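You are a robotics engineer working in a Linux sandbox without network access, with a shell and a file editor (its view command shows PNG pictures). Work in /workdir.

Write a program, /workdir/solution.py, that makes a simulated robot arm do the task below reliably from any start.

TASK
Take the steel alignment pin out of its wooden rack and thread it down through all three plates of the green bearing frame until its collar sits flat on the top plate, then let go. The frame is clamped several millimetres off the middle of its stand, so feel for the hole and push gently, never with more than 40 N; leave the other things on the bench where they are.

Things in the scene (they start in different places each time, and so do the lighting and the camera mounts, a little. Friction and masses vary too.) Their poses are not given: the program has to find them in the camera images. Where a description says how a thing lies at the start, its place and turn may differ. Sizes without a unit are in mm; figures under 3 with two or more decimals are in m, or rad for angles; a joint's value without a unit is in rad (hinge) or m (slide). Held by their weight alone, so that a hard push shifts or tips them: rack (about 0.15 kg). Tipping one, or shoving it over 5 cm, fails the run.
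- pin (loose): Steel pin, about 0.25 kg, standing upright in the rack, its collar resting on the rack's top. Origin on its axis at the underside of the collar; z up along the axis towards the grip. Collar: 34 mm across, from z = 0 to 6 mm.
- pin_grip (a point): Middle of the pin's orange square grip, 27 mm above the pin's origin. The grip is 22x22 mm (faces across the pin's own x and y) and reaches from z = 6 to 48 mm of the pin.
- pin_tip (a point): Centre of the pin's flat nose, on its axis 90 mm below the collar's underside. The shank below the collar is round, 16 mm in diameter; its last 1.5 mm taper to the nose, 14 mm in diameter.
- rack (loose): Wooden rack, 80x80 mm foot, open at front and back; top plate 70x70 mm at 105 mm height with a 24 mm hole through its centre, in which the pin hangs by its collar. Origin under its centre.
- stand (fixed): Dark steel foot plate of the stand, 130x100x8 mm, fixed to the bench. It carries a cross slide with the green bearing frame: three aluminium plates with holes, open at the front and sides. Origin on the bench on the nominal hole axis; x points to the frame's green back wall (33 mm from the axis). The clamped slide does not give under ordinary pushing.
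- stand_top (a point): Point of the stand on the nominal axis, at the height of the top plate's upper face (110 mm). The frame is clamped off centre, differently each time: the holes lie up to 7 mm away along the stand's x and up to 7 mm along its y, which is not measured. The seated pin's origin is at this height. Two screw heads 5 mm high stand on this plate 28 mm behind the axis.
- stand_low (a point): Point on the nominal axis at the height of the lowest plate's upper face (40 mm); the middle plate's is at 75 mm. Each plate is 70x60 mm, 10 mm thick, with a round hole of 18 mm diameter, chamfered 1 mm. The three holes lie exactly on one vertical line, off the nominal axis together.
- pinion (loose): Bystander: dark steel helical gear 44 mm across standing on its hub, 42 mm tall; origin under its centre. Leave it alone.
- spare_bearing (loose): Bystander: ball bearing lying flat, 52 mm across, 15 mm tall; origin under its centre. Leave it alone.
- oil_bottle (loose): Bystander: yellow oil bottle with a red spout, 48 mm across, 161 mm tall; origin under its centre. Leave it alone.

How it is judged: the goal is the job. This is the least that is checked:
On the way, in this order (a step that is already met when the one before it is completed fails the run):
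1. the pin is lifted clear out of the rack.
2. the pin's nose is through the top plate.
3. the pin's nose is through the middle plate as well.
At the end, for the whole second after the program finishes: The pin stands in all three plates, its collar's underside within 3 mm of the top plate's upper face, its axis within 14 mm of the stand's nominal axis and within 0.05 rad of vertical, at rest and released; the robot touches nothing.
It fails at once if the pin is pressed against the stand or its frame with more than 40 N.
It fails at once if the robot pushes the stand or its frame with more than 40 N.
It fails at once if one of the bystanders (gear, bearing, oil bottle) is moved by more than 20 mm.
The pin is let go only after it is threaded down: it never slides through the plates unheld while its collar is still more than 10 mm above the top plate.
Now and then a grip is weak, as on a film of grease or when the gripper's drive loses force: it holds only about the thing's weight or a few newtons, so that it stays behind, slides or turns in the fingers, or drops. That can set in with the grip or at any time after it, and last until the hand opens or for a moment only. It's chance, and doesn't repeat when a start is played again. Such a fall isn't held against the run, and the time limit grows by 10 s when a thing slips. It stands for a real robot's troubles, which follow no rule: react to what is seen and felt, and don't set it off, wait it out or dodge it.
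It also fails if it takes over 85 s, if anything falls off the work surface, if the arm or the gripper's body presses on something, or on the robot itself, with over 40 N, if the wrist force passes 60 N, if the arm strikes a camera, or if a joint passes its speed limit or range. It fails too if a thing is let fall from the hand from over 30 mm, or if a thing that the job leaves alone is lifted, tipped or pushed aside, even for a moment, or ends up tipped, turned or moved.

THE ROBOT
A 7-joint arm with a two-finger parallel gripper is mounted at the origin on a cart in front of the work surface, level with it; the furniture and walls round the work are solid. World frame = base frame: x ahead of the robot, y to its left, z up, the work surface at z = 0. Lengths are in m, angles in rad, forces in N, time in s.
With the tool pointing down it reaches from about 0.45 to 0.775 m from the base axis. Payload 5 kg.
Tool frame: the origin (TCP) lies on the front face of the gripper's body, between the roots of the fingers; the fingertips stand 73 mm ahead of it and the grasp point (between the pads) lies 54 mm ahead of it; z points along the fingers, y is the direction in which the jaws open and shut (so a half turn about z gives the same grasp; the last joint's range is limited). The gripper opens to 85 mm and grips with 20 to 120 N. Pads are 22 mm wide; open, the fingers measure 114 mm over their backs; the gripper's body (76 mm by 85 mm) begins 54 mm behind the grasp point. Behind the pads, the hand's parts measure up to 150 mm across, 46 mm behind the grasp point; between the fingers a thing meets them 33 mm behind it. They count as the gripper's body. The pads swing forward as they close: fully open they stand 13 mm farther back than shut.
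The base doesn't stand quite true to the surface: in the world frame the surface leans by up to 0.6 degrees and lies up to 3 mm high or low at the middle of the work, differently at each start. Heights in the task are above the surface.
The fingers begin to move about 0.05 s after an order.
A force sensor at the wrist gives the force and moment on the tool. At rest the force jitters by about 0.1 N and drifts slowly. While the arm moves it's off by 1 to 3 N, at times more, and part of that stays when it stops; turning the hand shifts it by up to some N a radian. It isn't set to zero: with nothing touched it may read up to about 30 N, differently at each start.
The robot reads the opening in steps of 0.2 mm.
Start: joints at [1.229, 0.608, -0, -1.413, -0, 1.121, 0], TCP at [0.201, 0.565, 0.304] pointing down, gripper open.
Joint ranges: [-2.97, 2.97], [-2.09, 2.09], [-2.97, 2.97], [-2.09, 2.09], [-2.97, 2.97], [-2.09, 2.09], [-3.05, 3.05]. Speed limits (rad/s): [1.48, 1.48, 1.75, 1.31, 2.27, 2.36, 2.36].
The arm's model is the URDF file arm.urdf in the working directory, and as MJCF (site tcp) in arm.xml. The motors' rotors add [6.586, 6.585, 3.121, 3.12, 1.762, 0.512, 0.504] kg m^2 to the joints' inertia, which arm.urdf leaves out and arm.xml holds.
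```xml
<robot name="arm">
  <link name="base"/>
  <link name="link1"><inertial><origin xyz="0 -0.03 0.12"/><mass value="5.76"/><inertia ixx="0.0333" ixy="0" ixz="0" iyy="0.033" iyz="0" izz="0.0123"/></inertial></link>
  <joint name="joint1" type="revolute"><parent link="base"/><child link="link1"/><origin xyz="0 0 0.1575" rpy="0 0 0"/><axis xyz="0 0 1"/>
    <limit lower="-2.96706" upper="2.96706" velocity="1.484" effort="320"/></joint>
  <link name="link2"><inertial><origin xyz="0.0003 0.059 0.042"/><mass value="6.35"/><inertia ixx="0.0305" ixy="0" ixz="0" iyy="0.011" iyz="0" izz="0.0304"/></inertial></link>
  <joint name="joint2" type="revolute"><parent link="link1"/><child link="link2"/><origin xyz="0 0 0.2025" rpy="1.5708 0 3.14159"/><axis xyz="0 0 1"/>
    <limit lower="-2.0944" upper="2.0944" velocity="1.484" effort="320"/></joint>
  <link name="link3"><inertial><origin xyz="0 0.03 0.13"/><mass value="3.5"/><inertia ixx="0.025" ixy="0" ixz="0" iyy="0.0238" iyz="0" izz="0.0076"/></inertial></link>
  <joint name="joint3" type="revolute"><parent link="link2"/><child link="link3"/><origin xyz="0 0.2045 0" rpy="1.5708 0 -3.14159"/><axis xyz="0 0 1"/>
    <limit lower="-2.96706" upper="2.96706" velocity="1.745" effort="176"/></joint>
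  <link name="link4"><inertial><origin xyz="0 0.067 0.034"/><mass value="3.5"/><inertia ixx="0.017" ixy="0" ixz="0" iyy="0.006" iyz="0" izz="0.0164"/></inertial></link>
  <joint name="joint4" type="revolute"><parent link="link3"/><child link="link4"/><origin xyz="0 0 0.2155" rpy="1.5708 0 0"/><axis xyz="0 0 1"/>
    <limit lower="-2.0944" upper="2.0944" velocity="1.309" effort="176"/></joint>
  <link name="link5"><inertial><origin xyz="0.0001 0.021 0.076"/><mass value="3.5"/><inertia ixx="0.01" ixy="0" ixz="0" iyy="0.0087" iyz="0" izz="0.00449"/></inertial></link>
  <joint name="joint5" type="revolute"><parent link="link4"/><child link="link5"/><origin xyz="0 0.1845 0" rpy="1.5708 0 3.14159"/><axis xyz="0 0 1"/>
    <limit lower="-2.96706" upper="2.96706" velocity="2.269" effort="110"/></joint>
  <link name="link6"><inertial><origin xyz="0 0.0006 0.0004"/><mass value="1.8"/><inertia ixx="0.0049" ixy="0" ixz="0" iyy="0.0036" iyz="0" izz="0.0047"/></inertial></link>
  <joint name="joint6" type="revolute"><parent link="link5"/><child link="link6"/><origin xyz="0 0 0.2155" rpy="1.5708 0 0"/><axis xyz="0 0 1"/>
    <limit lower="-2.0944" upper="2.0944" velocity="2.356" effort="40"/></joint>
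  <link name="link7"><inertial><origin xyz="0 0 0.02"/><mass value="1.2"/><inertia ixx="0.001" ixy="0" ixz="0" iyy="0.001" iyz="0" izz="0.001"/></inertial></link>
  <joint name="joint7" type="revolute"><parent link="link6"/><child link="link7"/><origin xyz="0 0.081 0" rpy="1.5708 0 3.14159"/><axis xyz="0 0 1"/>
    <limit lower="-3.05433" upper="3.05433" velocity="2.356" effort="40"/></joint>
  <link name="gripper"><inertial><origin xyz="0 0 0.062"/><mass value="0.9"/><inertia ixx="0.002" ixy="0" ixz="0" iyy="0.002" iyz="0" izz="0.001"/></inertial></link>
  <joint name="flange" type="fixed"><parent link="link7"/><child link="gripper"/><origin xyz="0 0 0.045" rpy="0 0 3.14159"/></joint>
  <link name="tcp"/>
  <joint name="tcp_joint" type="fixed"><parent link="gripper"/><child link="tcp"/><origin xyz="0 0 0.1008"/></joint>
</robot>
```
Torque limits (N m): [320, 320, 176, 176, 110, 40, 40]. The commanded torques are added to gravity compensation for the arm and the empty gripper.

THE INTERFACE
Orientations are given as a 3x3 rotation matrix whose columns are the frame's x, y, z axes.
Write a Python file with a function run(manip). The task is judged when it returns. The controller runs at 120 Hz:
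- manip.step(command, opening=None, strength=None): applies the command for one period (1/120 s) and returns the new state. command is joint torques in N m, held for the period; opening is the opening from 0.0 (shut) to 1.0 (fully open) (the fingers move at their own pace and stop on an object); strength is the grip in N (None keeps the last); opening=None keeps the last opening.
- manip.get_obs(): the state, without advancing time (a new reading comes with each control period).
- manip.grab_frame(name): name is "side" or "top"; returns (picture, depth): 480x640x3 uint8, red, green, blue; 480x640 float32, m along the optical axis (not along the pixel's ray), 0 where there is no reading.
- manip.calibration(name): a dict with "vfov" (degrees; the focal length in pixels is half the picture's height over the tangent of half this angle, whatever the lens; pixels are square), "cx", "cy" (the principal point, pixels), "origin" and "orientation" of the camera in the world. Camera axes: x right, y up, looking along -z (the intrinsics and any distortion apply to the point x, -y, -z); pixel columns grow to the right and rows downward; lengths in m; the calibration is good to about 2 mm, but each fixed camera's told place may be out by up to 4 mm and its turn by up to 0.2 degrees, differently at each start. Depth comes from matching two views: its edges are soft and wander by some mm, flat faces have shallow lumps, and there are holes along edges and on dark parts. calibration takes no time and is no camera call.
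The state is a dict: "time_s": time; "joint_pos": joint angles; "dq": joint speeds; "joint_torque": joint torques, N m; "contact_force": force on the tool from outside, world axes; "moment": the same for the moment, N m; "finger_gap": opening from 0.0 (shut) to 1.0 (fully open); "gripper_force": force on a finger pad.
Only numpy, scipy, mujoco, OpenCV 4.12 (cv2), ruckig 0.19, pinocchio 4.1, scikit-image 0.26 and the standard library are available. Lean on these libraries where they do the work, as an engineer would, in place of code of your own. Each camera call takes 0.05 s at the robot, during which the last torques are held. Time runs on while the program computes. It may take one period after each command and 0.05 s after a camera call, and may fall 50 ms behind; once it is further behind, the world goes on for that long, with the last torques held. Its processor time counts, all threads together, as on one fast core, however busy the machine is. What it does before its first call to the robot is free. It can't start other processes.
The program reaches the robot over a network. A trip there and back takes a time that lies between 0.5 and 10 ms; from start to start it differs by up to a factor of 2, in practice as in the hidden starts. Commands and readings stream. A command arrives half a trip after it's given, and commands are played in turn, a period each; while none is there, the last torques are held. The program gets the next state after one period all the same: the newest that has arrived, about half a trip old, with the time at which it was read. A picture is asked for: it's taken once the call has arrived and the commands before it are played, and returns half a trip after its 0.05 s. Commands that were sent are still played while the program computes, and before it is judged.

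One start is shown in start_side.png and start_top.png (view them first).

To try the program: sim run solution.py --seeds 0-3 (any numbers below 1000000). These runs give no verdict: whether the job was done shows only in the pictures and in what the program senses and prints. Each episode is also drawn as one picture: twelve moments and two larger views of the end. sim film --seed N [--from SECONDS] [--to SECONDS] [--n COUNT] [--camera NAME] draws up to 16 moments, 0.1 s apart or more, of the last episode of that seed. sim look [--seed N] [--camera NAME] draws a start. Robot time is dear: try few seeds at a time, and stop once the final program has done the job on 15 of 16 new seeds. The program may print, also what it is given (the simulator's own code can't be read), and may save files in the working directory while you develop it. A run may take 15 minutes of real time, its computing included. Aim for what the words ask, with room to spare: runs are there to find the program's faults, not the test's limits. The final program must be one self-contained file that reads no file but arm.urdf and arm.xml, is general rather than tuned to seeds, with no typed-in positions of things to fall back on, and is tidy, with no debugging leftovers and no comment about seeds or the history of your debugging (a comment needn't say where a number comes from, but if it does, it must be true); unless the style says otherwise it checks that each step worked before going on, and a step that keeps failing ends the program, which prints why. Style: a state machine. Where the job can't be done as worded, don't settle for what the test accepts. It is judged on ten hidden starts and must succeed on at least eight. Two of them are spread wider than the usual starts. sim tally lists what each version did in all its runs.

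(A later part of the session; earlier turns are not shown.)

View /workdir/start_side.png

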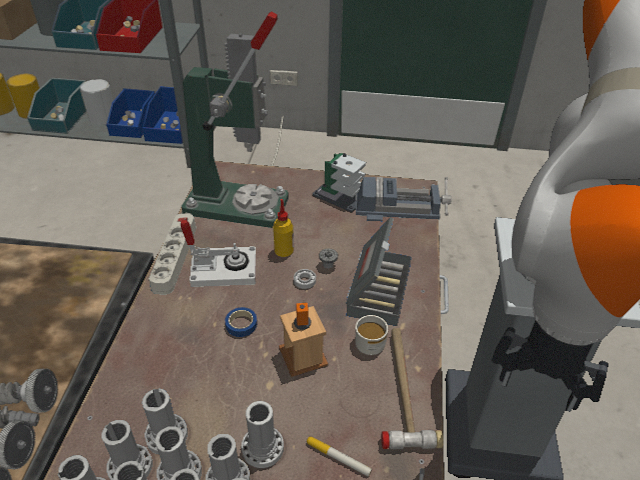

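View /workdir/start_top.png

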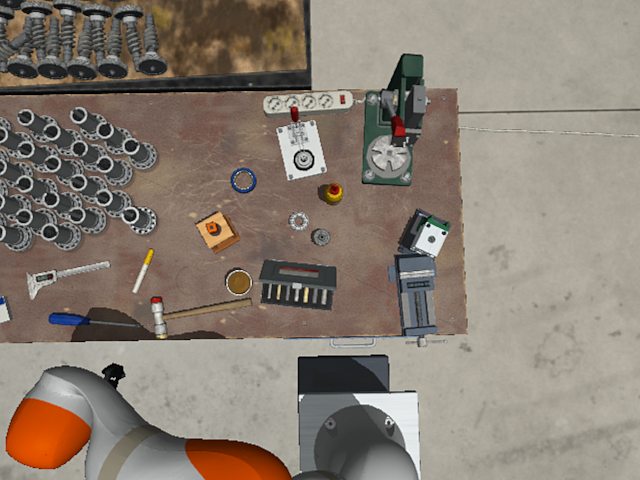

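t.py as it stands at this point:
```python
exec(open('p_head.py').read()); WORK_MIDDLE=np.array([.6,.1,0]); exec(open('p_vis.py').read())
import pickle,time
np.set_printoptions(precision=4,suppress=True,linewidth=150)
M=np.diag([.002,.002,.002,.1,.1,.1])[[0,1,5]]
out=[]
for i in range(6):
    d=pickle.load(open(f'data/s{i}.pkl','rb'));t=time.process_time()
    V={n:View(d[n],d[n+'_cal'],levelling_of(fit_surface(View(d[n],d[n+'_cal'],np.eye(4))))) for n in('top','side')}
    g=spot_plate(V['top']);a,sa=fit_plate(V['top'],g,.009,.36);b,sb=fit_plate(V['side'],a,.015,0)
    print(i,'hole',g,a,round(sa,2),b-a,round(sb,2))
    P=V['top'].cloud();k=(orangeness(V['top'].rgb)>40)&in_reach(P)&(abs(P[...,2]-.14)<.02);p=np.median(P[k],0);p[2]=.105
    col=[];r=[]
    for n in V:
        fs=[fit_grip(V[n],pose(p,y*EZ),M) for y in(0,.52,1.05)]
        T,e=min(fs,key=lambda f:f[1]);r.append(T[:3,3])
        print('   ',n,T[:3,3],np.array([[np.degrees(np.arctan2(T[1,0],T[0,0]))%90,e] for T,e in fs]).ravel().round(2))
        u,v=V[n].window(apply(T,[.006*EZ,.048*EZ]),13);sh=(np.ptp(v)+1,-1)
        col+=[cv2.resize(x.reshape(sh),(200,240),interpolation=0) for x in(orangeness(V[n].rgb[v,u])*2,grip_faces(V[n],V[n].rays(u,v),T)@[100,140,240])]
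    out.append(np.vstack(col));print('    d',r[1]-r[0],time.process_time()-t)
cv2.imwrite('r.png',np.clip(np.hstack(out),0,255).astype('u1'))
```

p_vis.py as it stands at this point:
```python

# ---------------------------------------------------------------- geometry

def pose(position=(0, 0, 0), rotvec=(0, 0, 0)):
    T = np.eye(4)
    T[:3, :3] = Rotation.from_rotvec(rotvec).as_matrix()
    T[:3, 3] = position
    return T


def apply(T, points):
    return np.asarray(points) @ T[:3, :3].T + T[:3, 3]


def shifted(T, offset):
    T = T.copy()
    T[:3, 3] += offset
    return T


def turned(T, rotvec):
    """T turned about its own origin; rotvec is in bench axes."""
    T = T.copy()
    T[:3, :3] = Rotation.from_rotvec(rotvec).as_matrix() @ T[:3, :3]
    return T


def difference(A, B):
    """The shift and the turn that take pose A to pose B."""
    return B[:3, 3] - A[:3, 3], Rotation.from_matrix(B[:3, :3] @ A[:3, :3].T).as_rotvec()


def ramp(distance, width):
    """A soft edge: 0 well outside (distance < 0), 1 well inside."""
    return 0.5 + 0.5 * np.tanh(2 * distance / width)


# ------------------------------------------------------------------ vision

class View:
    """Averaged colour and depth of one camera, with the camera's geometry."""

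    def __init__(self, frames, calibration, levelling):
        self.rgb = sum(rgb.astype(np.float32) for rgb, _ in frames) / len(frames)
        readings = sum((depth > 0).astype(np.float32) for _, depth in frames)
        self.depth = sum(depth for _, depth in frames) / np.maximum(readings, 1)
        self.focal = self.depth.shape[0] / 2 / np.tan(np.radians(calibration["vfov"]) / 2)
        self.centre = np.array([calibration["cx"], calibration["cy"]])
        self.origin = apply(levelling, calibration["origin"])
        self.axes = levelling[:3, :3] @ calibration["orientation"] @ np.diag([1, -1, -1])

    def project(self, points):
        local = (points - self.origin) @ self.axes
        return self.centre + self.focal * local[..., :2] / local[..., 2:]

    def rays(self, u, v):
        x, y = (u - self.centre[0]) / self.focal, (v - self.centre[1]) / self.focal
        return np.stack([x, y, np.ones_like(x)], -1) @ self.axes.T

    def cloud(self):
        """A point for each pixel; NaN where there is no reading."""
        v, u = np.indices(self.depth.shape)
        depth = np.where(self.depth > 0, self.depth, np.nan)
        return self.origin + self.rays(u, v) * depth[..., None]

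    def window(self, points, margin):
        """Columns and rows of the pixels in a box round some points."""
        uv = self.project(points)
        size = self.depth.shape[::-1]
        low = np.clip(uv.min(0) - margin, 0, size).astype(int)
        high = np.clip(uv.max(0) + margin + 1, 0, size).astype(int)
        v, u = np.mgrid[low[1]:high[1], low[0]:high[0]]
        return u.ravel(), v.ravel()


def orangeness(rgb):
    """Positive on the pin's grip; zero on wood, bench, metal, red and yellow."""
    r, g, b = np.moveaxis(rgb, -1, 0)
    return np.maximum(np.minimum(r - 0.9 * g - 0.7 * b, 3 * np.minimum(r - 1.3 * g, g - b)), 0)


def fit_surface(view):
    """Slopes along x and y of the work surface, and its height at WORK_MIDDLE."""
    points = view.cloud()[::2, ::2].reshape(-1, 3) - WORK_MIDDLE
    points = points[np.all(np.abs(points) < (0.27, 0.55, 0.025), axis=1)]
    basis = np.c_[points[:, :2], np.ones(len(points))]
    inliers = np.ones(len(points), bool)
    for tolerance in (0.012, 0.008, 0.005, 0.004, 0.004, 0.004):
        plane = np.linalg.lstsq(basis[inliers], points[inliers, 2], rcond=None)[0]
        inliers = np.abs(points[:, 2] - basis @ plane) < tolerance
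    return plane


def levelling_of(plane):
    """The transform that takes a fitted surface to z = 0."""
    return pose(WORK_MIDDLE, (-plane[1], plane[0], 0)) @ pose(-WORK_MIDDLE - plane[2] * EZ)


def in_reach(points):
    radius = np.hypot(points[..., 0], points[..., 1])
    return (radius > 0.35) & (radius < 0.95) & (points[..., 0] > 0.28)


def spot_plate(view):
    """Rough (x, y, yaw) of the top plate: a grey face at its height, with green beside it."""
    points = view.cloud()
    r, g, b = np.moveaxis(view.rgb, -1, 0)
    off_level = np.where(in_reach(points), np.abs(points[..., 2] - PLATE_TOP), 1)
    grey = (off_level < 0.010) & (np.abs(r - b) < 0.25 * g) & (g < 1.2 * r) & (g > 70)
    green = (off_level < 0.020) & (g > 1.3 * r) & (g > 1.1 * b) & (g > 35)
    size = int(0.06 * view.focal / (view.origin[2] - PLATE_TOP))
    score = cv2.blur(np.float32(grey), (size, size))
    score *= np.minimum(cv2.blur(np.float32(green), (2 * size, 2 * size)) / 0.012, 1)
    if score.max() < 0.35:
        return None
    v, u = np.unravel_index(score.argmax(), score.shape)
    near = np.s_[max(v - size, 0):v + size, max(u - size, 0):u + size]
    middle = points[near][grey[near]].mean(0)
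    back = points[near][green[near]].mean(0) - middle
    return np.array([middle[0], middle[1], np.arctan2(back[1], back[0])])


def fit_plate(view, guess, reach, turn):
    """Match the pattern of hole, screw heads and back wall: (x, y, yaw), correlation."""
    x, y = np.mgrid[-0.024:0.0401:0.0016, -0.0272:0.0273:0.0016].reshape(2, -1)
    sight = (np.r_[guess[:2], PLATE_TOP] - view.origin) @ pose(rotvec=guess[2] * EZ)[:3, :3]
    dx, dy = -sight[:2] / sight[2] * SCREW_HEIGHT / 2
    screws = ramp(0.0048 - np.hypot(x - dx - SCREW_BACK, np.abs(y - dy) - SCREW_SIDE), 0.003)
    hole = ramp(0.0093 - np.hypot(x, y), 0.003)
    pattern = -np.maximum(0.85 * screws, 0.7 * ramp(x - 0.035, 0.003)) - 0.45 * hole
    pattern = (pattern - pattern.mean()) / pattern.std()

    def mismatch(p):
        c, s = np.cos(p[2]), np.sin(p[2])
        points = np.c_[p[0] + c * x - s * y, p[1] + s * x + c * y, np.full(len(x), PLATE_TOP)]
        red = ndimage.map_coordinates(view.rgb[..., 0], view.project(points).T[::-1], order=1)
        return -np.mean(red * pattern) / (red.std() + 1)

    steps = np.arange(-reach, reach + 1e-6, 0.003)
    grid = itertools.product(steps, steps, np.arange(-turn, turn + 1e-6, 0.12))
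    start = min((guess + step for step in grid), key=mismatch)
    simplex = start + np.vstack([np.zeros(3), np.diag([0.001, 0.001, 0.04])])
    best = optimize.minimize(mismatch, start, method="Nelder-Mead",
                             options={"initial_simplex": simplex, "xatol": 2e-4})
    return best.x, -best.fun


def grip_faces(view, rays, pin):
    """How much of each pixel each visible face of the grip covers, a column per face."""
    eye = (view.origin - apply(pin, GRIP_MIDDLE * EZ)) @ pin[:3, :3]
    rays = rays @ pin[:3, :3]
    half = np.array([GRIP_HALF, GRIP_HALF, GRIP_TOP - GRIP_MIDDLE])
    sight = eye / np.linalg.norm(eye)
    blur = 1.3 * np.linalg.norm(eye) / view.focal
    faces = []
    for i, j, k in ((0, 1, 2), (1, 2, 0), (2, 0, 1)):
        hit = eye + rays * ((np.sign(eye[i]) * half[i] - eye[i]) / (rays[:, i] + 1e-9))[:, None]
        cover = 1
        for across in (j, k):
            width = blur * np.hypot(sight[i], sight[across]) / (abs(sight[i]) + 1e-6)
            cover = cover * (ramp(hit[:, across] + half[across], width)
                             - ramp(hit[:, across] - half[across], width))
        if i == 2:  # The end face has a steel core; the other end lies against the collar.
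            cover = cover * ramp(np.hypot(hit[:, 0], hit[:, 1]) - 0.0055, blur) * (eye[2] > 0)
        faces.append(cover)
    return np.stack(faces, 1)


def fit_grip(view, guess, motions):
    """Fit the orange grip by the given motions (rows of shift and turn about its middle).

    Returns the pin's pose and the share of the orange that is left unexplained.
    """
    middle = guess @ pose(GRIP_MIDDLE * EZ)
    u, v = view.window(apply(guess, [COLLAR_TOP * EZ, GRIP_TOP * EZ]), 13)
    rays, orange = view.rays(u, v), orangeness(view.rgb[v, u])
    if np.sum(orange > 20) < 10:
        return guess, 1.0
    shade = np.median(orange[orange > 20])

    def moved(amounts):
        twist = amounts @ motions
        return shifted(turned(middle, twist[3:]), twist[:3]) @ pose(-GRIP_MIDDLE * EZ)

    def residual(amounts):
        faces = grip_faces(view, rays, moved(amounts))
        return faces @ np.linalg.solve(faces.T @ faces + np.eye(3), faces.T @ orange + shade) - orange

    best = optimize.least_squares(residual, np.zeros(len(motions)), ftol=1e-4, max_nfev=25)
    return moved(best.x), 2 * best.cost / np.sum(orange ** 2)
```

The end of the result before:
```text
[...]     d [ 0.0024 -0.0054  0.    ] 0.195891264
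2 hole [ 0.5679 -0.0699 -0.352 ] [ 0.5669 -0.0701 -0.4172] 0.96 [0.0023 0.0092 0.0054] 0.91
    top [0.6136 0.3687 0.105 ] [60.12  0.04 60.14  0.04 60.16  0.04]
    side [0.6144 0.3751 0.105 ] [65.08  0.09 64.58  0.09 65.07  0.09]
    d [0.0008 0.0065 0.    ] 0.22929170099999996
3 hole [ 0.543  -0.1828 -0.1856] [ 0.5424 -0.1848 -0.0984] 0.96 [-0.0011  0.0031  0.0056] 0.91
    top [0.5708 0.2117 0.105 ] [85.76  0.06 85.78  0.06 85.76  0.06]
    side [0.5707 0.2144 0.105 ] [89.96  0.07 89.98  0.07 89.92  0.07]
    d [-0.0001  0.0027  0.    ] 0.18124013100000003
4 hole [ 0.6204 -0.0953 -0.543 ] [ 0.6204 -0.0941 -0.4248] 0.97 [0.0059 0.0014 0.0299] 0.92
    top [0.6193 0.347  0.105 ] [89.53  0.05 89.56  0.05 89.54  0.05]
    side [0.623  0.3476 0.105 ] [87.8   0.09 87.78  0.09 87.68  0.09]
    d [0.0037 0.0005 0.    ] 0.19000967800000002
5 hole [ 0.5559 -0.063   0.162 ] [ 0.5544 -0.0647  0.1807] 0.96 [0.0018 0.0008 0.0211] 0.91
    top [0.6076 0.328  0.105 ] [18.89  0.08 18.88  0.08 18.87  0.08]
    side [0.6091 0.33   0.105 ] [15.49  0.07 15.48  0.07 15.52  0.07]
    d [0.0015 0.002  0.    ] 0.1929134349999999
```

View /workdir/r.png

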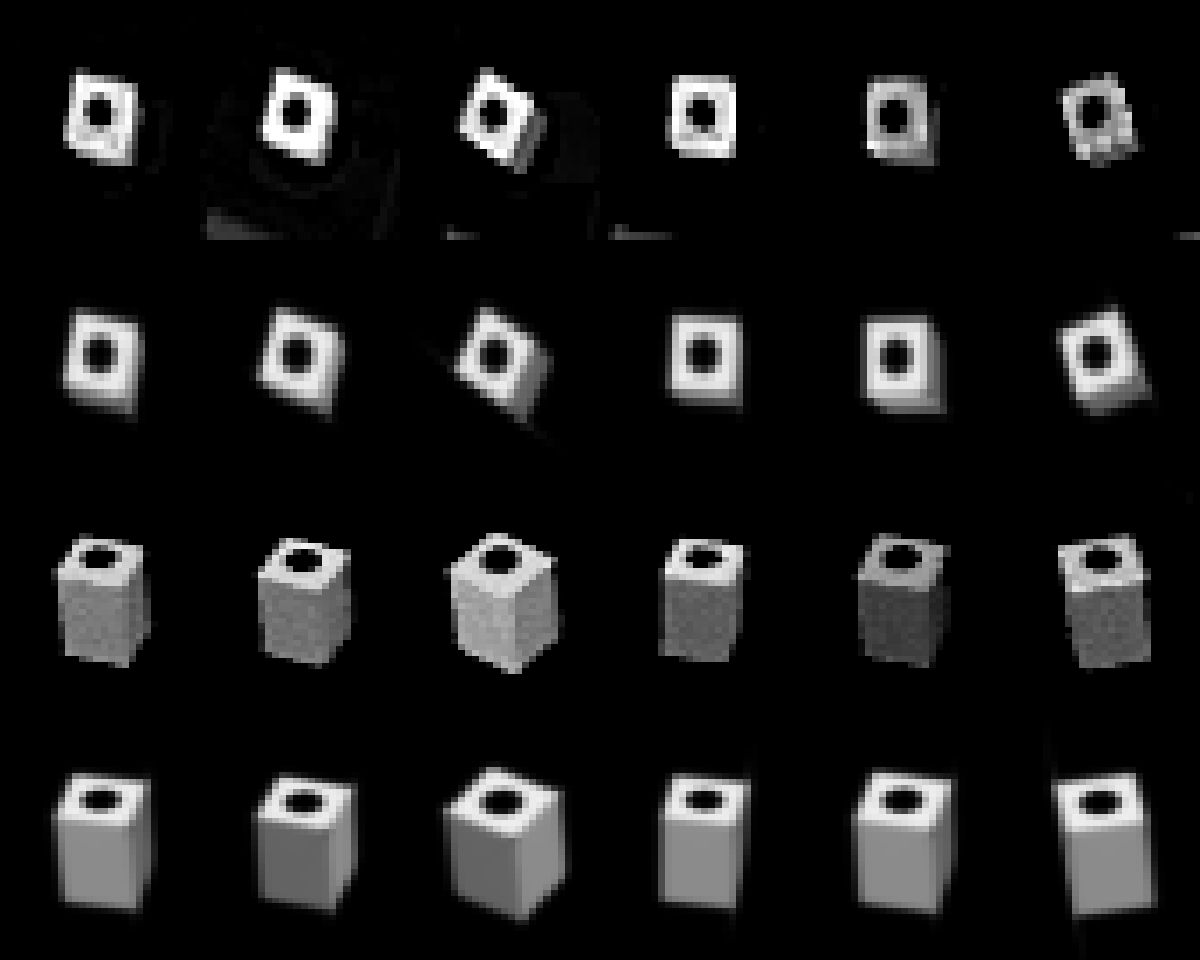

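```bash
cd /workdir; python3 - <<'E'
s=open('p_vis.py').read()
s=s.replace("""    half = np.array([GRIP_HALF, GRIP_HALF, GRIP_TOP - GRIP_MIDDLE])
    sight = eye / np.linalg.norm(eye)
    blur = 1.3 * np.linalg.norm(eye) / view.focal
""","""    sight = eye / np.linalg.norm(eye)
    blur = np.linalg.norm(eye) / view.focal
    # Mixed pixels hardly count as orange, so the grip looks a little smaller than it is.
    half = np.array([GRIP_HALF, GRIP_HALF, GRIP_TOP - GRIP_MIDDLE]) - 0.3 * blur
""")
open('p_vis.py','w').write(s)
E
OMP_NUM_THREADS=1 python3 t.py | grep -v hole
cat > p_rob.py <<'E'

# ------------------------------------------------------------------- robot

class Arm:
    """Kinematics and dynamics. Joint 3 stays at zero, which keeps the elbow up."""

    FREE = [0, 1, 3, 4, 5, 6]

    def __init__(self):
        self.model = mujoco.MjModel.from_xml_path("arm.xml")
        self.model.opt.gravity[:] = 0
        self.data = mujoco.MjData(self.model)
        self.base = np.eye(4)

    def tool(self, q):
        self.data.qpos[:] = q
        mujoco.mj_kinematics(self.model, self.data)
        T = np.eye(4)
        T[:3, :3], T[:3, 3] = self.data.site_xmat[0].reshape(3, 3), self.data.site_xpos[0]
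        return self.base @ T

    def jacobian(self):
        """At the joint angles last given to tool()."""
        mujoco.mj_comPos(self.model, self.data)
        J = np.zeros((2, 3, 7))
        mujoco.mj_jacSite(self.model, self.data, J[0], J[1], 0)
        return (self.base[:3, :3] @ J).reshape(6, 7)

    def solve(self, goal, q, iterations):
        """Joint angles near q for a tool pose, and whether they converged."""
        q = q.copy()
        for _ in range(iterations):
            error = np.concatenate(difference(self.tool(q), goal))
            if np.abs(error).max() < 1e-7:
                return q, True
            J = self.jacobian()[:, self.FREE]
            step = np.linalg.solve(J.T @ J + 1e-6 * np.eye(6), J.T @ error)
            q[self.FREE] += step / max(1, np.abs(step).max() / 0.4)
        return q, False

    def torques(self, q, dq, ddq, wrench):
        self.tool(q)
        J = self.jacobian()
        self.data.qvel[:], self.data.qacc[:] = dq, ddq
        mujoco.mj_comVel(self.model, self.data)
        torques = np.zeros(7)
        mujoco.mj_rne(self.model, self.data, 1, torques)
        return torques + self.model.dof_armature * ddq + J.T @ wrench


class Robot:
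    """Computed-torque tracking of a tool pose, with the gripper, force sensor and cameras."""

    KP, KD, KI = 450.0, 36.0, 1800.0
    FRICTION_LIMIT = np.array([5, 5, 4, 4, 3, 2, 2.0])

    def __init__(self, manip):
        self.arm = Arm()
        self.manip = manip
        self.state = manip.get_obs()
        self.q, self.dq = np.array(self.state["joint_pos"]), np.zeros(7)
        self.target = self.arm.tool(self.q)
        self.integral = np.zeros(7)
        self.payload = 0.0
        self.opening, self.strength = 1.0, 20.0
        self.reading = np.array(self.state["contact_force"])
        self.zero = self.reading.copy()
        self.levelling = {"top": np.eye(4), "side": np.eye(4)}

    @property
    def time(self):
        return self.state["time_s"]

    @property
    def tool(self):
        return self.arm.tool(self.state["joint_pos"])

    @property
    def force(self):
        return self.reading - self.zero

    @property
    def gap(self):
        return self.state["finger_gap"] * FULL_GAP

    def step(self, target=None):
        """One control period towards a tool pose close to the last one."""
        if target is not None:
            self.target = target
        q, _ = self.arm.solve(self.target, self.q, 3)
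        dq = np.clip((q - self.q) / DT, -0.8 * JOINT_SPEEDS, 0.8 * JOINT_SPEEDS)
        ddq = np.clip((dq - self.dq) / DT, -6, 6)
        error = self.q - self.dq * DT - self.state["joint_pos"]
        self.integral = np.clip(self.integral + self.KI * error * DT, -self.FRICTION_LIMIT, self.FRICTION_LIMIT)
        ddq += self.KP * error + self.KD * (self.dq - self.state["dq"]) + self.integral
        self.q, self.dq = self.q + dq * DT, dq
        torques = self.arm.torques(self.q, dq, ddq, np.r_[self.payload * EZ, 0, 0, 0])
        self.state = self.manip.step(torques, self.opening, self.strength)
        self.reading += 0.5 * (self.state["contact_force"] - self.reading)

    def hold(self, duration):
        for _ in range(round(duration / DT)):
            self.step()

    def tare(self):
        readings = []
        for _ in range(12):
            self.step()
            readings.append(self.state["contact_force"])
        self.zero = np.mean(readings, 0)

    def move(self, goal, speed=0.25, stop=None):
        """Go straight to a tool pose. Returns False if stop() ended the move early."""
        start = self.target
        shift, turn = difference(start, goal)
        length, angle = np.linalg.norm(shift), np.linalg.norm(turn)
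        duration = max(1.875 * length / speed, 1.875 * angle / 1.2, 2.4 * length ** 0.5, 1.2 * angle ** 0.5, 0.15)
        for t in np.linspace(0, 1, round(duration / DT) + 1)[1:]:
            s = t ** 3 * (10 - 15 * t + 6 * t * t)
            self.step(shifted(turned(start, s * turn), s * shift))
            if stop and stop():
                return False
        return True

    def look(self, camera, count=1):
        frames = []
        for _ in range(count):
            frames.append(self.manip.grab_frame(camera))
            self.hold(0.05)
        return View(frames, self.manip.calibration(camera), self.levelling[camera])

E
cat > p_log.py <<'E'

import pickle
class Spy:
    def __init__(s,m): s.m=m; s.L=[]; s.F=[]; s.r=None
    def get_obs(s): return s.m.get_obs()
    def calibration(s,n): return s.m.calibration(n)
    def grab_frame(s,n):
        f=s.m.grab_frame(n); s.F.append((n,len(s.L),f)); return f
    def step(s,c,opening=None,strength=None):
        o=s.m.step(c,opening,strength); r=RB[0]; s.L.append((o,c,r.q,r.target,r.integral,r.zero,opening,strength)); return o
RB=[]; _i=Robot.__init__
def _init(s,m): RB.append(s); _i(s,m)
Robot.__init__=_init
_run=run
def run(m):
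    np.set_printoptions(precision=4,suppress=True,linewidth=150)
    RB.clear(); s=Spy(m)
    try: _run(s)
    finally:
        k=int(abs(m.calibration('top')['origin'][0])*1e7)%100000; print('key',k)
        pickle.dump(dict(L=s.L,F=s.F,base=RB[0].arm.base,lev=RB[0].levelling,cal={n:m.calibration(n) for n in('top','side')}),open(f'data/l{k}.pkl','wb'))
E
cat > p_e1.py <<'E'
WORK_MIDDLE=np.array([.6,.1,0]); FULL_GAP=.085; JOINT_SPEEDS=np.array([1.48,1.48,1.75,1.31,2.27,2.36,2.36])
def run(m):
    r=Robot(m); M=np.diag([.002,.002,.002,.1,.1,.1])[[0,1,5]]
    pl={n:fit_surface(r.look(n,2)) for n in('top','side')}
    r.levelling={n:levelling_of(pl[n]) for n in pl}; r.arm.base=levelling_of((pl['top']+pl['side'])/2); r.target=r.arm.tool(r.q)
    V={n:r.look(n,2) for n in pl}
    a,_=fit_plate(V['top'],spot_plate(V['top']),.009,.36);b,_=fit_plate(V['side'],a,.015,0);h=(a+b)/2
    P=V['top'].cloud();k=(orangeness(V['top'].rgb)>40)&in_reach(P)&(abs(P[...,2]-.14)<.02);p=np.median(P[k],0);p[2]=.105
    T=min([fit_grip(V['top'],pose(p,y*EZ),M) for y in(0,.52,1.05)],key=lambda f:f[1])[0];S=fit_grip(V['side'],T,M)[0]
    d,w=difference(T,S);T=shifted(turned(T,w/2),d/2);yaw=(np.arctan2(T[1,0],T[0,0])+np.pi/4)%(np.pi/2)-np.pi/4
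    print(r.target,a,b,d,w)
    T=pose(T[:3,3],yaw*EZ)
    G=pose(.032*EZ,-.17*EY)@pose(.054*EZ,np.pi*(EX if r.target[1,0]>0 else EY))
    r.opening=.6
    r.move(shifted(T@G,.1*EZ)); r.hold(.2);r.tare();r.move(T@G,.1);r.hold(.3);r.tare();r.look('side');r.opening=0;r.hold(1);r.strength=80;r.hold(.4);r.look('side')
    print('gap',r.gap,r.state['gripper_force'],r.force)
    r.payload=2.4;r.move(shifted(T@G,.02*EZ),.1);r.hold(.3);print(r.force);r.look('side');r.move(shifted(T@G,.18*EZ),.15);r.hold(.3);print(r.force);r.look('side')
    H=pose([h[0],h[1],.285]);r.move(H@G);r.hold(.3);print(r.force);r.look('side');r.move(shifted(H@G,-.06*EZ));r.hold(.3);r.look('side',2);r.look('top');r.tare()
    r.move(shifted(H@G,-.076*EZ),.05);r.look('side')
    while r.force[2]<7 and r.target[2,3]>.18: r.step(shifted(r.target,-.015*DT*EZ))
    r.hold(.4);print('stop',(r.tool@np.linalg.inv(G))[:3,3],r.force);r.look('side')
    if r.target[2,3]<.22:
        r.opening=.6;r.payload=0;r.hold(.6);r.move(shifted(r.target,.08*EZ));r.look('side')
E
cat p_head.py p_vis.py p_rob.py p_e1.py p_log.py > e1.py; sim run e1.py --seeds 0-2; ls pics
```

```text
    top [0.6155 0.2562 0.105 ] [79.37  0.03 79.37  0.03 79.34  0.03]
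    side [0.6101 0.2532 0.105 ] [81.62  0.03 24.69  0.13 81.61  0.03]
    d [-0.0053 -0.0031  0.    ] 0.261613709
    top [0.5756 0.2683 0.105 ] [70.85  0.03 70.84  0.03 70.84  0.03]
    side [0.5774 0.2618 0.105 ] [75.02  0.03 36.38  0.14 75.    0.03]
    d [ 0.0018 -0.0064  0.    ] 0.279248932
    top [0.6142 0.3688 0.105 ] [61.72  0.03 61.7   0.03 61.72  0.03]
    side [0.6148 0.3747 0.105 ] [61.51  0.04 61.49  0.04 61.54  0.04]
    d [0.0006 0.0059 0.    ] 0.2475201439999999
    top [0.5717 0.2127 0.105 ] [88.14  0.05 88.15  0.05 88.13  0.05]
    side [0.571  0.2137 0.105 ] [87.35  0.04 87.35  0.04 87.35  0.04]
    d [-0.0007  0.0011  0.    ] 0.22006160699999988
    top [0.6199 0.3474 0.105 ] [89.23  0.05 89.24  0.05 89.23  0.05]
    side [0.6233 0.347  0.105 ] [85.92  0.06 13.26  0.14 85.92  0.06]
    d [ 0.0033 -0.0004  0.    ] 0.24231881499999997
    top [0.608 0.329 0.105] [18.72  0.08 18.72  0.08 18.67  0.08]
    side [0.6089 0.3293 0.105 ] [16.72  0.05 16.71  0.05 16.72  0.05]
    d [0.001  0.0002 0.    ] 0.25507510099999986
seed 0: ran (27.55 s, 0.27 s of it while the program computed)
  peaks (forces smoothed over 0.04 s; joint_speed as a share of its limit): {'wrist_N': 19.02, 'joint_speed': 0.31}
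  printed:
    [[ 0.3352  0.9421  0.0002  0.2009]
     [ 0.9421 -0.3352 -0.0067  0.5669]
     [-0.0063  0.0025 -1.      0.3038]
     [ 0.      0.      0.      1.    ]] [ 0.5626 -0.1572 -0.4919] [ 0.5586 -0.16   -0.4824] [-0.0052 -0.003   0.    ] [0.     0.     0.0378]
    gap 0.02104795081967213 78.62847447395325 [-0.4378  0.1796  5.081 ]
    [ 0.2554 -0.3109 -3.3525]
    [ 0.2646 -0.2957 -3.3526]
    [-0.1465 -0.2912 -2.988 ]
    stop [ 0.5607 -0.1585  0.1103] [ 5.3285 13.9199 12.2788]
    key 5591
seed 1: ran (18.42 s, 0.27 s of it while the program computed)
  peaks (forces smoothed over 0.04 s; joint_speed as a share of its limit): {'wrist_N': 6.87, 'joint_speed': 0.36}
  printed:
    [[ 0.3351  0.9421  0.0097  0.198 ]
     [ 0.9422 -0.3352 -0.0014  0.5652]
     [ 0.002   0.0096 -1.      0.2993]
     [ 0.      0.      0.      1.    ]] [0.5923 0.0554 0.4489] [0.594  0.05   0.4651] [ 0.0018 -0.0065  0.    ] [0.     0.     0.0716]
    gap 0.02088969555035129 78.73362421989441 [-0.7908 -0.684   5.6371]
    [-0.3059 -0.3861 -2.7623]
    [-0.0655 -0.177  -2.8476]
    [-0.0617  0.1021 -2.7835]
    stop [0.5936 0.0527 0.2001] [ 0.1319 -0.268   7.0239]
    key 52125
seed 2: ran (19.86 s, 0.24 s of it while the program computed)
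  peaks (forces smoothed over 0.04 s; joint_speed as a share of its limit): {'wrist_N': 8.03, 'joint_speed': 0.36}
  printed:
    [[ 0.3351  0.9422 -0.0037  0.202 ]
     [ 0.9421 -0.3351 -0.0099  0.5678]
     [-0.0106 -0.0001 -0.9999  0.3018]
     [ 0.      0.      0.      1.    ]] [ 0.5668 -0.0701 -0.4171] [ 0.5693 -0.061  -0.4105] [0.0008 0.0061 0.    ] [0.     0.     0.0012]
    gap 0.02088969555035129 78.16819667816162 [ 0.0931 -0.0791 -0.4812]
    [ 0.1661  0.0702 -2.7507]
    [-0.0999  0.1124 -2.6051]
    [-0.0635  0.3103 -2.5194]
    stop [ 0.5683 -0.0656  0.2009] [-0.011   0.0462  6.1824]
    key 43238
seed 0 drawn, picture: /workdir/pics/film_9_0.png
seed 1 drawn, picture: /workdir/pics/film_9_1.png
seed 2 drawn, picture: /workdir/pics/film_9_2.png
3 run
film_9_0.png
film_9_1.png
film_9_2.png
```

```bash
cd /workdir; python3 -c "import matplotlib; print(matplotlib.__version__)"; cat > plot.py <<'E'
import sys,pickle
exec(open('p_head.py').read());exec(open('p_vis.py').read());exec(open('p_rob.py').read())
def pl(t,Y,name,W=900,H=170,lim=None):
    Y=np.array(Y,float).reshape(len(t),-1);im=np.full((H,W,3),255,'u1');lo,hi=lim or (Y.min(),Y.max()+1e-9)
    x=(t-t[0])/(t[-1]-t[0])*(W-1)
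    for s in range(int(t[0])+1,int(t[-1])+1):
        X=int((s-t[0])/(t[-1]-t[0])*(W-1));im[:,X]=225
        if s%2==0:cv2.putText(im,str(s),(X,H-3),0,.35,(0,0,0))
    if lo<0<hi: im[int(H-1+lo/(hi-lo)*(H-1))]=200
    for y,c in zip(Y.T,[(0,0,255),(0,160,0),(255,0,0),(0,160,200),(200,0,200),(200,200,0),(0,0,0)]):
        cv2.polylines(im,[np.c_[x,H-1-(y-lo)/(hi-lo)*(H-1)].astype('i4')],False,c)
    cv2.putText(im,f'{name} {lo:.2f}..{hi:.2f}',(3,14),0,.5,(0,0,0));im[-1]=0;im[:,0]=0;return im
cols=[]
for k in sys.argv[1:]:
    k,*w=k.split(':');d=pickle.load(open(f'data/l{k}.pkl','rb'));L=d['L'];a=Arm();a.base=d['base']
    if w:L=[l for l in L if float(w[0])<l[0]['time_s']<float(w[1])]
    t=np.array([l[0]['time_s'] for l in L]);P=np.array([a.tool(l[0]['joint_pos'])[:3,3] for l in L]);R=np.array([a.tool(l[2])[:3,3] for l in L]);R=np.r_[R[:1],R[:-1]]
    g=lambda n:np.array([l[0][n] for l in L])
    cols.append(np.vstack([pl(t,P[:,2]*1e3,'z'),pl(t,(P-R)*1e3,'err',lim=(-2,2)),pl(t,g('contact_force')-d['L'][0][0]['contact_force'],'F'),pl(t,g('moment')-g('moment')[0],'M'),pl(t,[l[4] for l in L],'I'),pl(t,np.c_[g('finger_gap')*85,g('gripper_force')],'gap,gf')]))
cv2.imwrite('p.png',np.hstack(cols))
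E
python3 plot.py 5591 52125
cat > fr.py <<'E'
import sys,pickle
exec(open('p_head.py').read());exec(open('p_vis.py').read());exec(open('p_rob.py').read())
ims=[]
for k in sys.argv[1:]:
    d=pickle.load(open(f'data/l{k}.pkl','rb'));L=d['L'];last=-99
    for n,i,f in d['F']:
        if n=='side' and i>200 and i-last>10:
            v=View([f],d['cal'][n],d['lev'][n]);c=v.project(apply(L[i-1][3],.09*EZ))
            ims.append(cv2.resize(cv2.getRectSubPix(f[0],(60,100),tuple(c))[...,::-1],None,fx=4,fy=4,interpolation=0))
        last=i
    while len(ims)%8:ims.append(ims[0]*0)
cv2.imwrite('r.png',np.vstack([np.hstack(ims[i:i+8]) for i in range(0,len(ims),8)]))
E
python3 fr.py 5591 52125 43238
```

View /workdir/p.png

View /workdir/r.png

View /workdir/pics/film_9_0.png

```text
Traceback (most recent call last):
  File "<string>", line 1, in <module>
    import matplotlib; print(matplotlib.__version__)
    ^^^^^^^^^^^^^^^^^
ModuleNotFoundError: No module named 'matplotlib'
```

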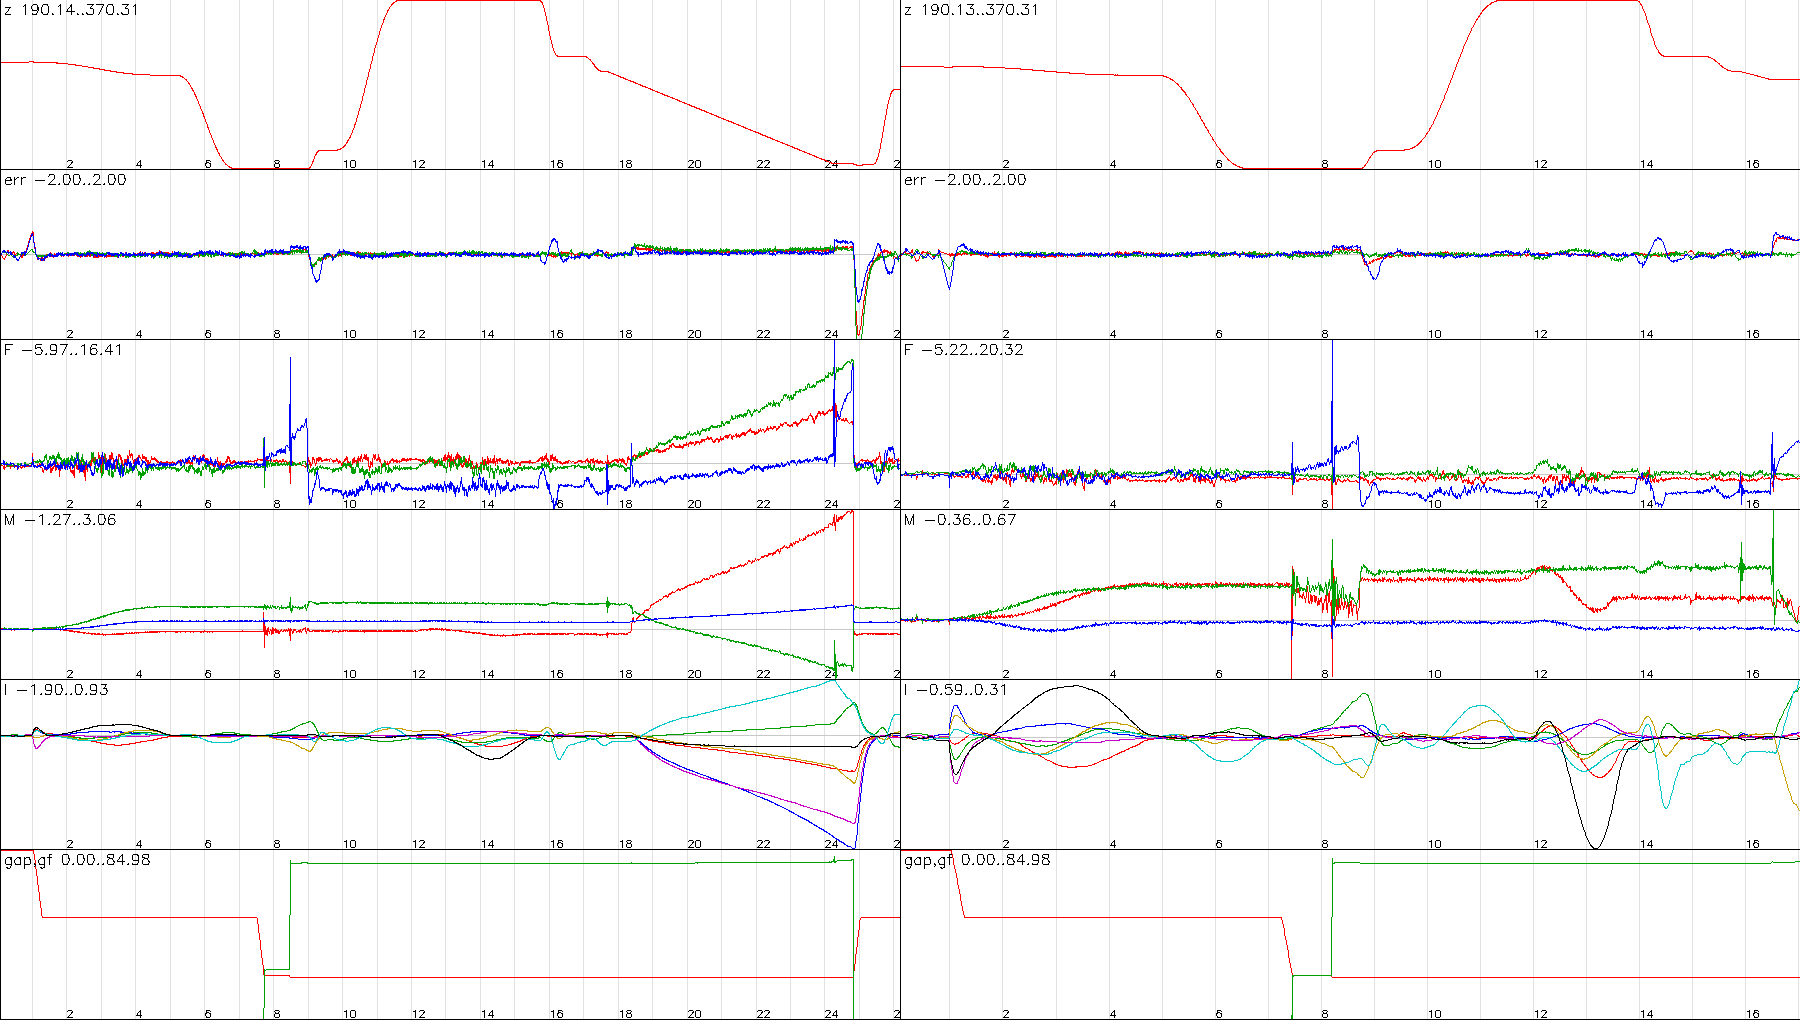

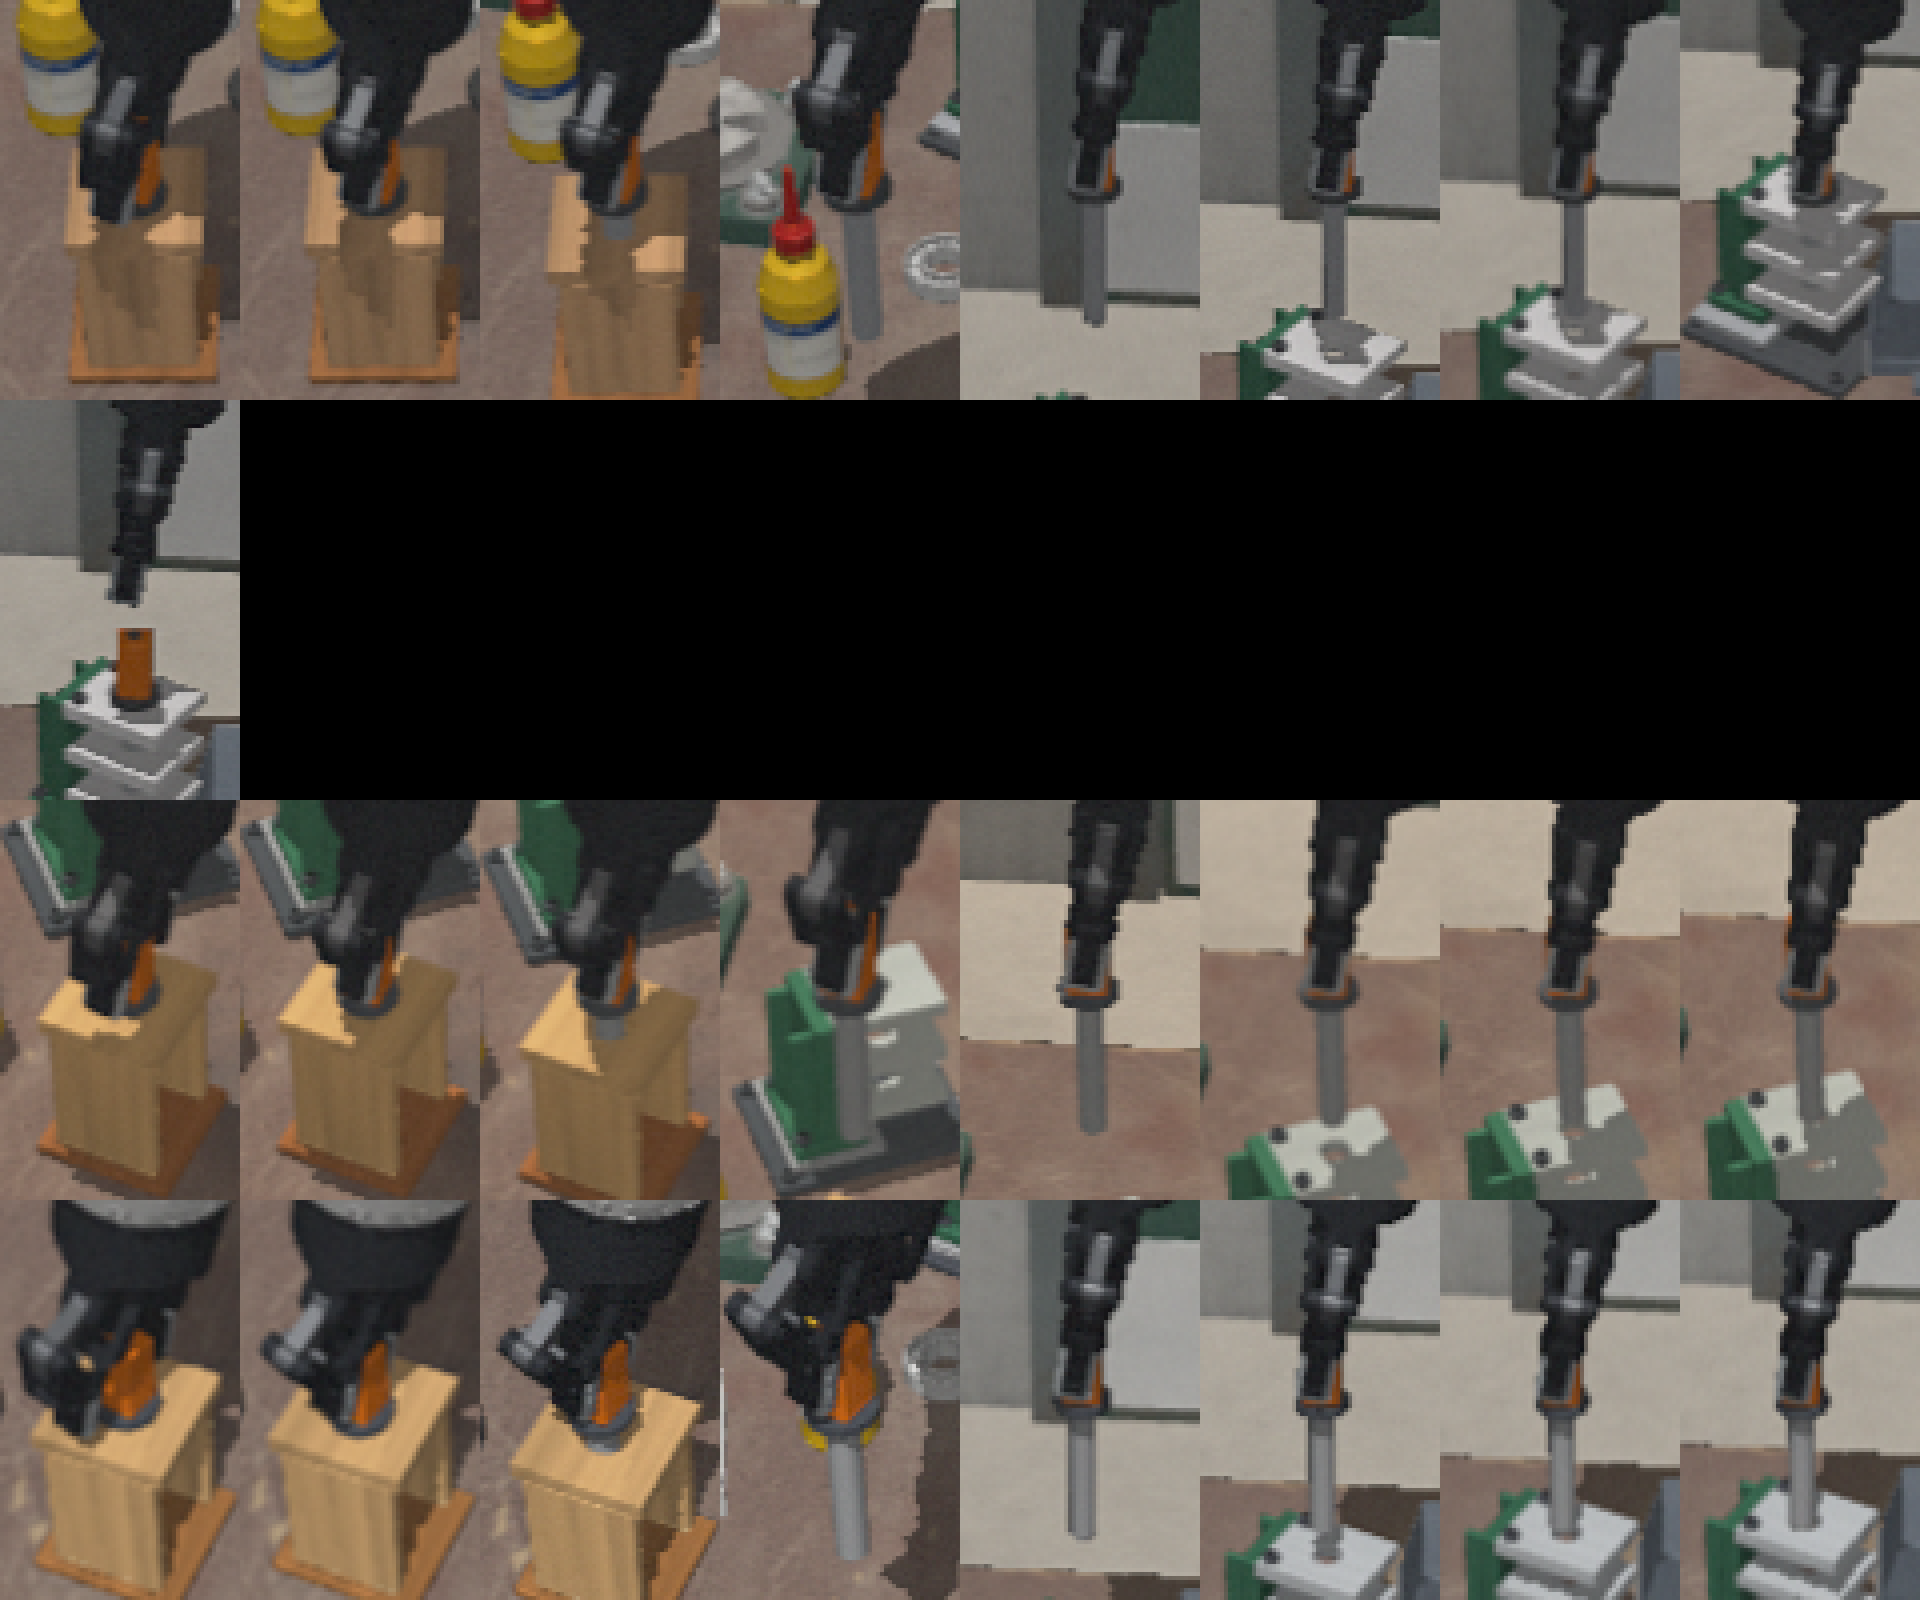

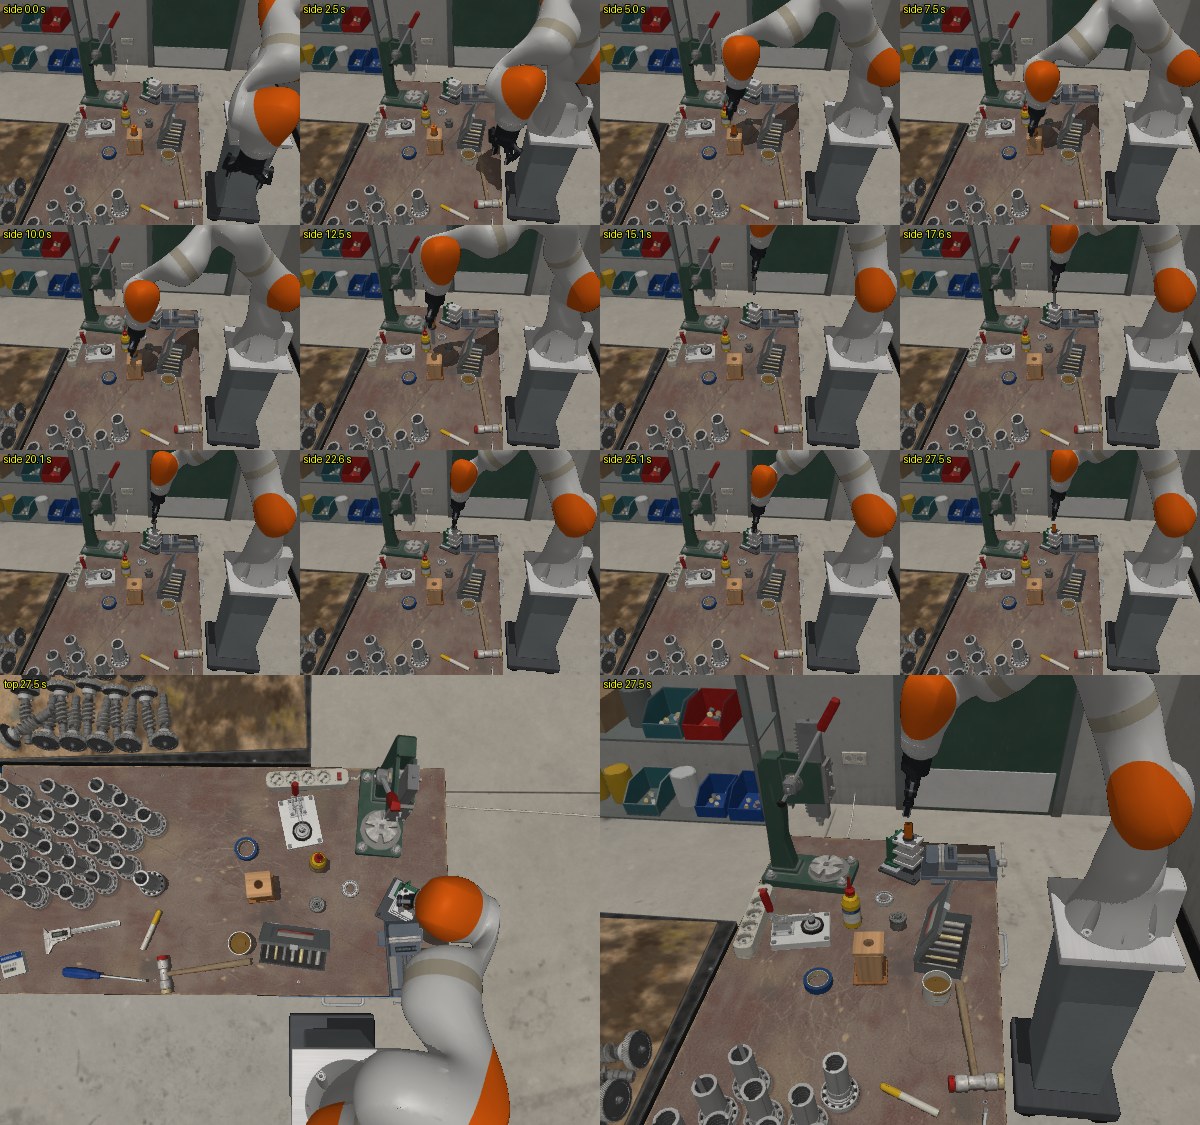

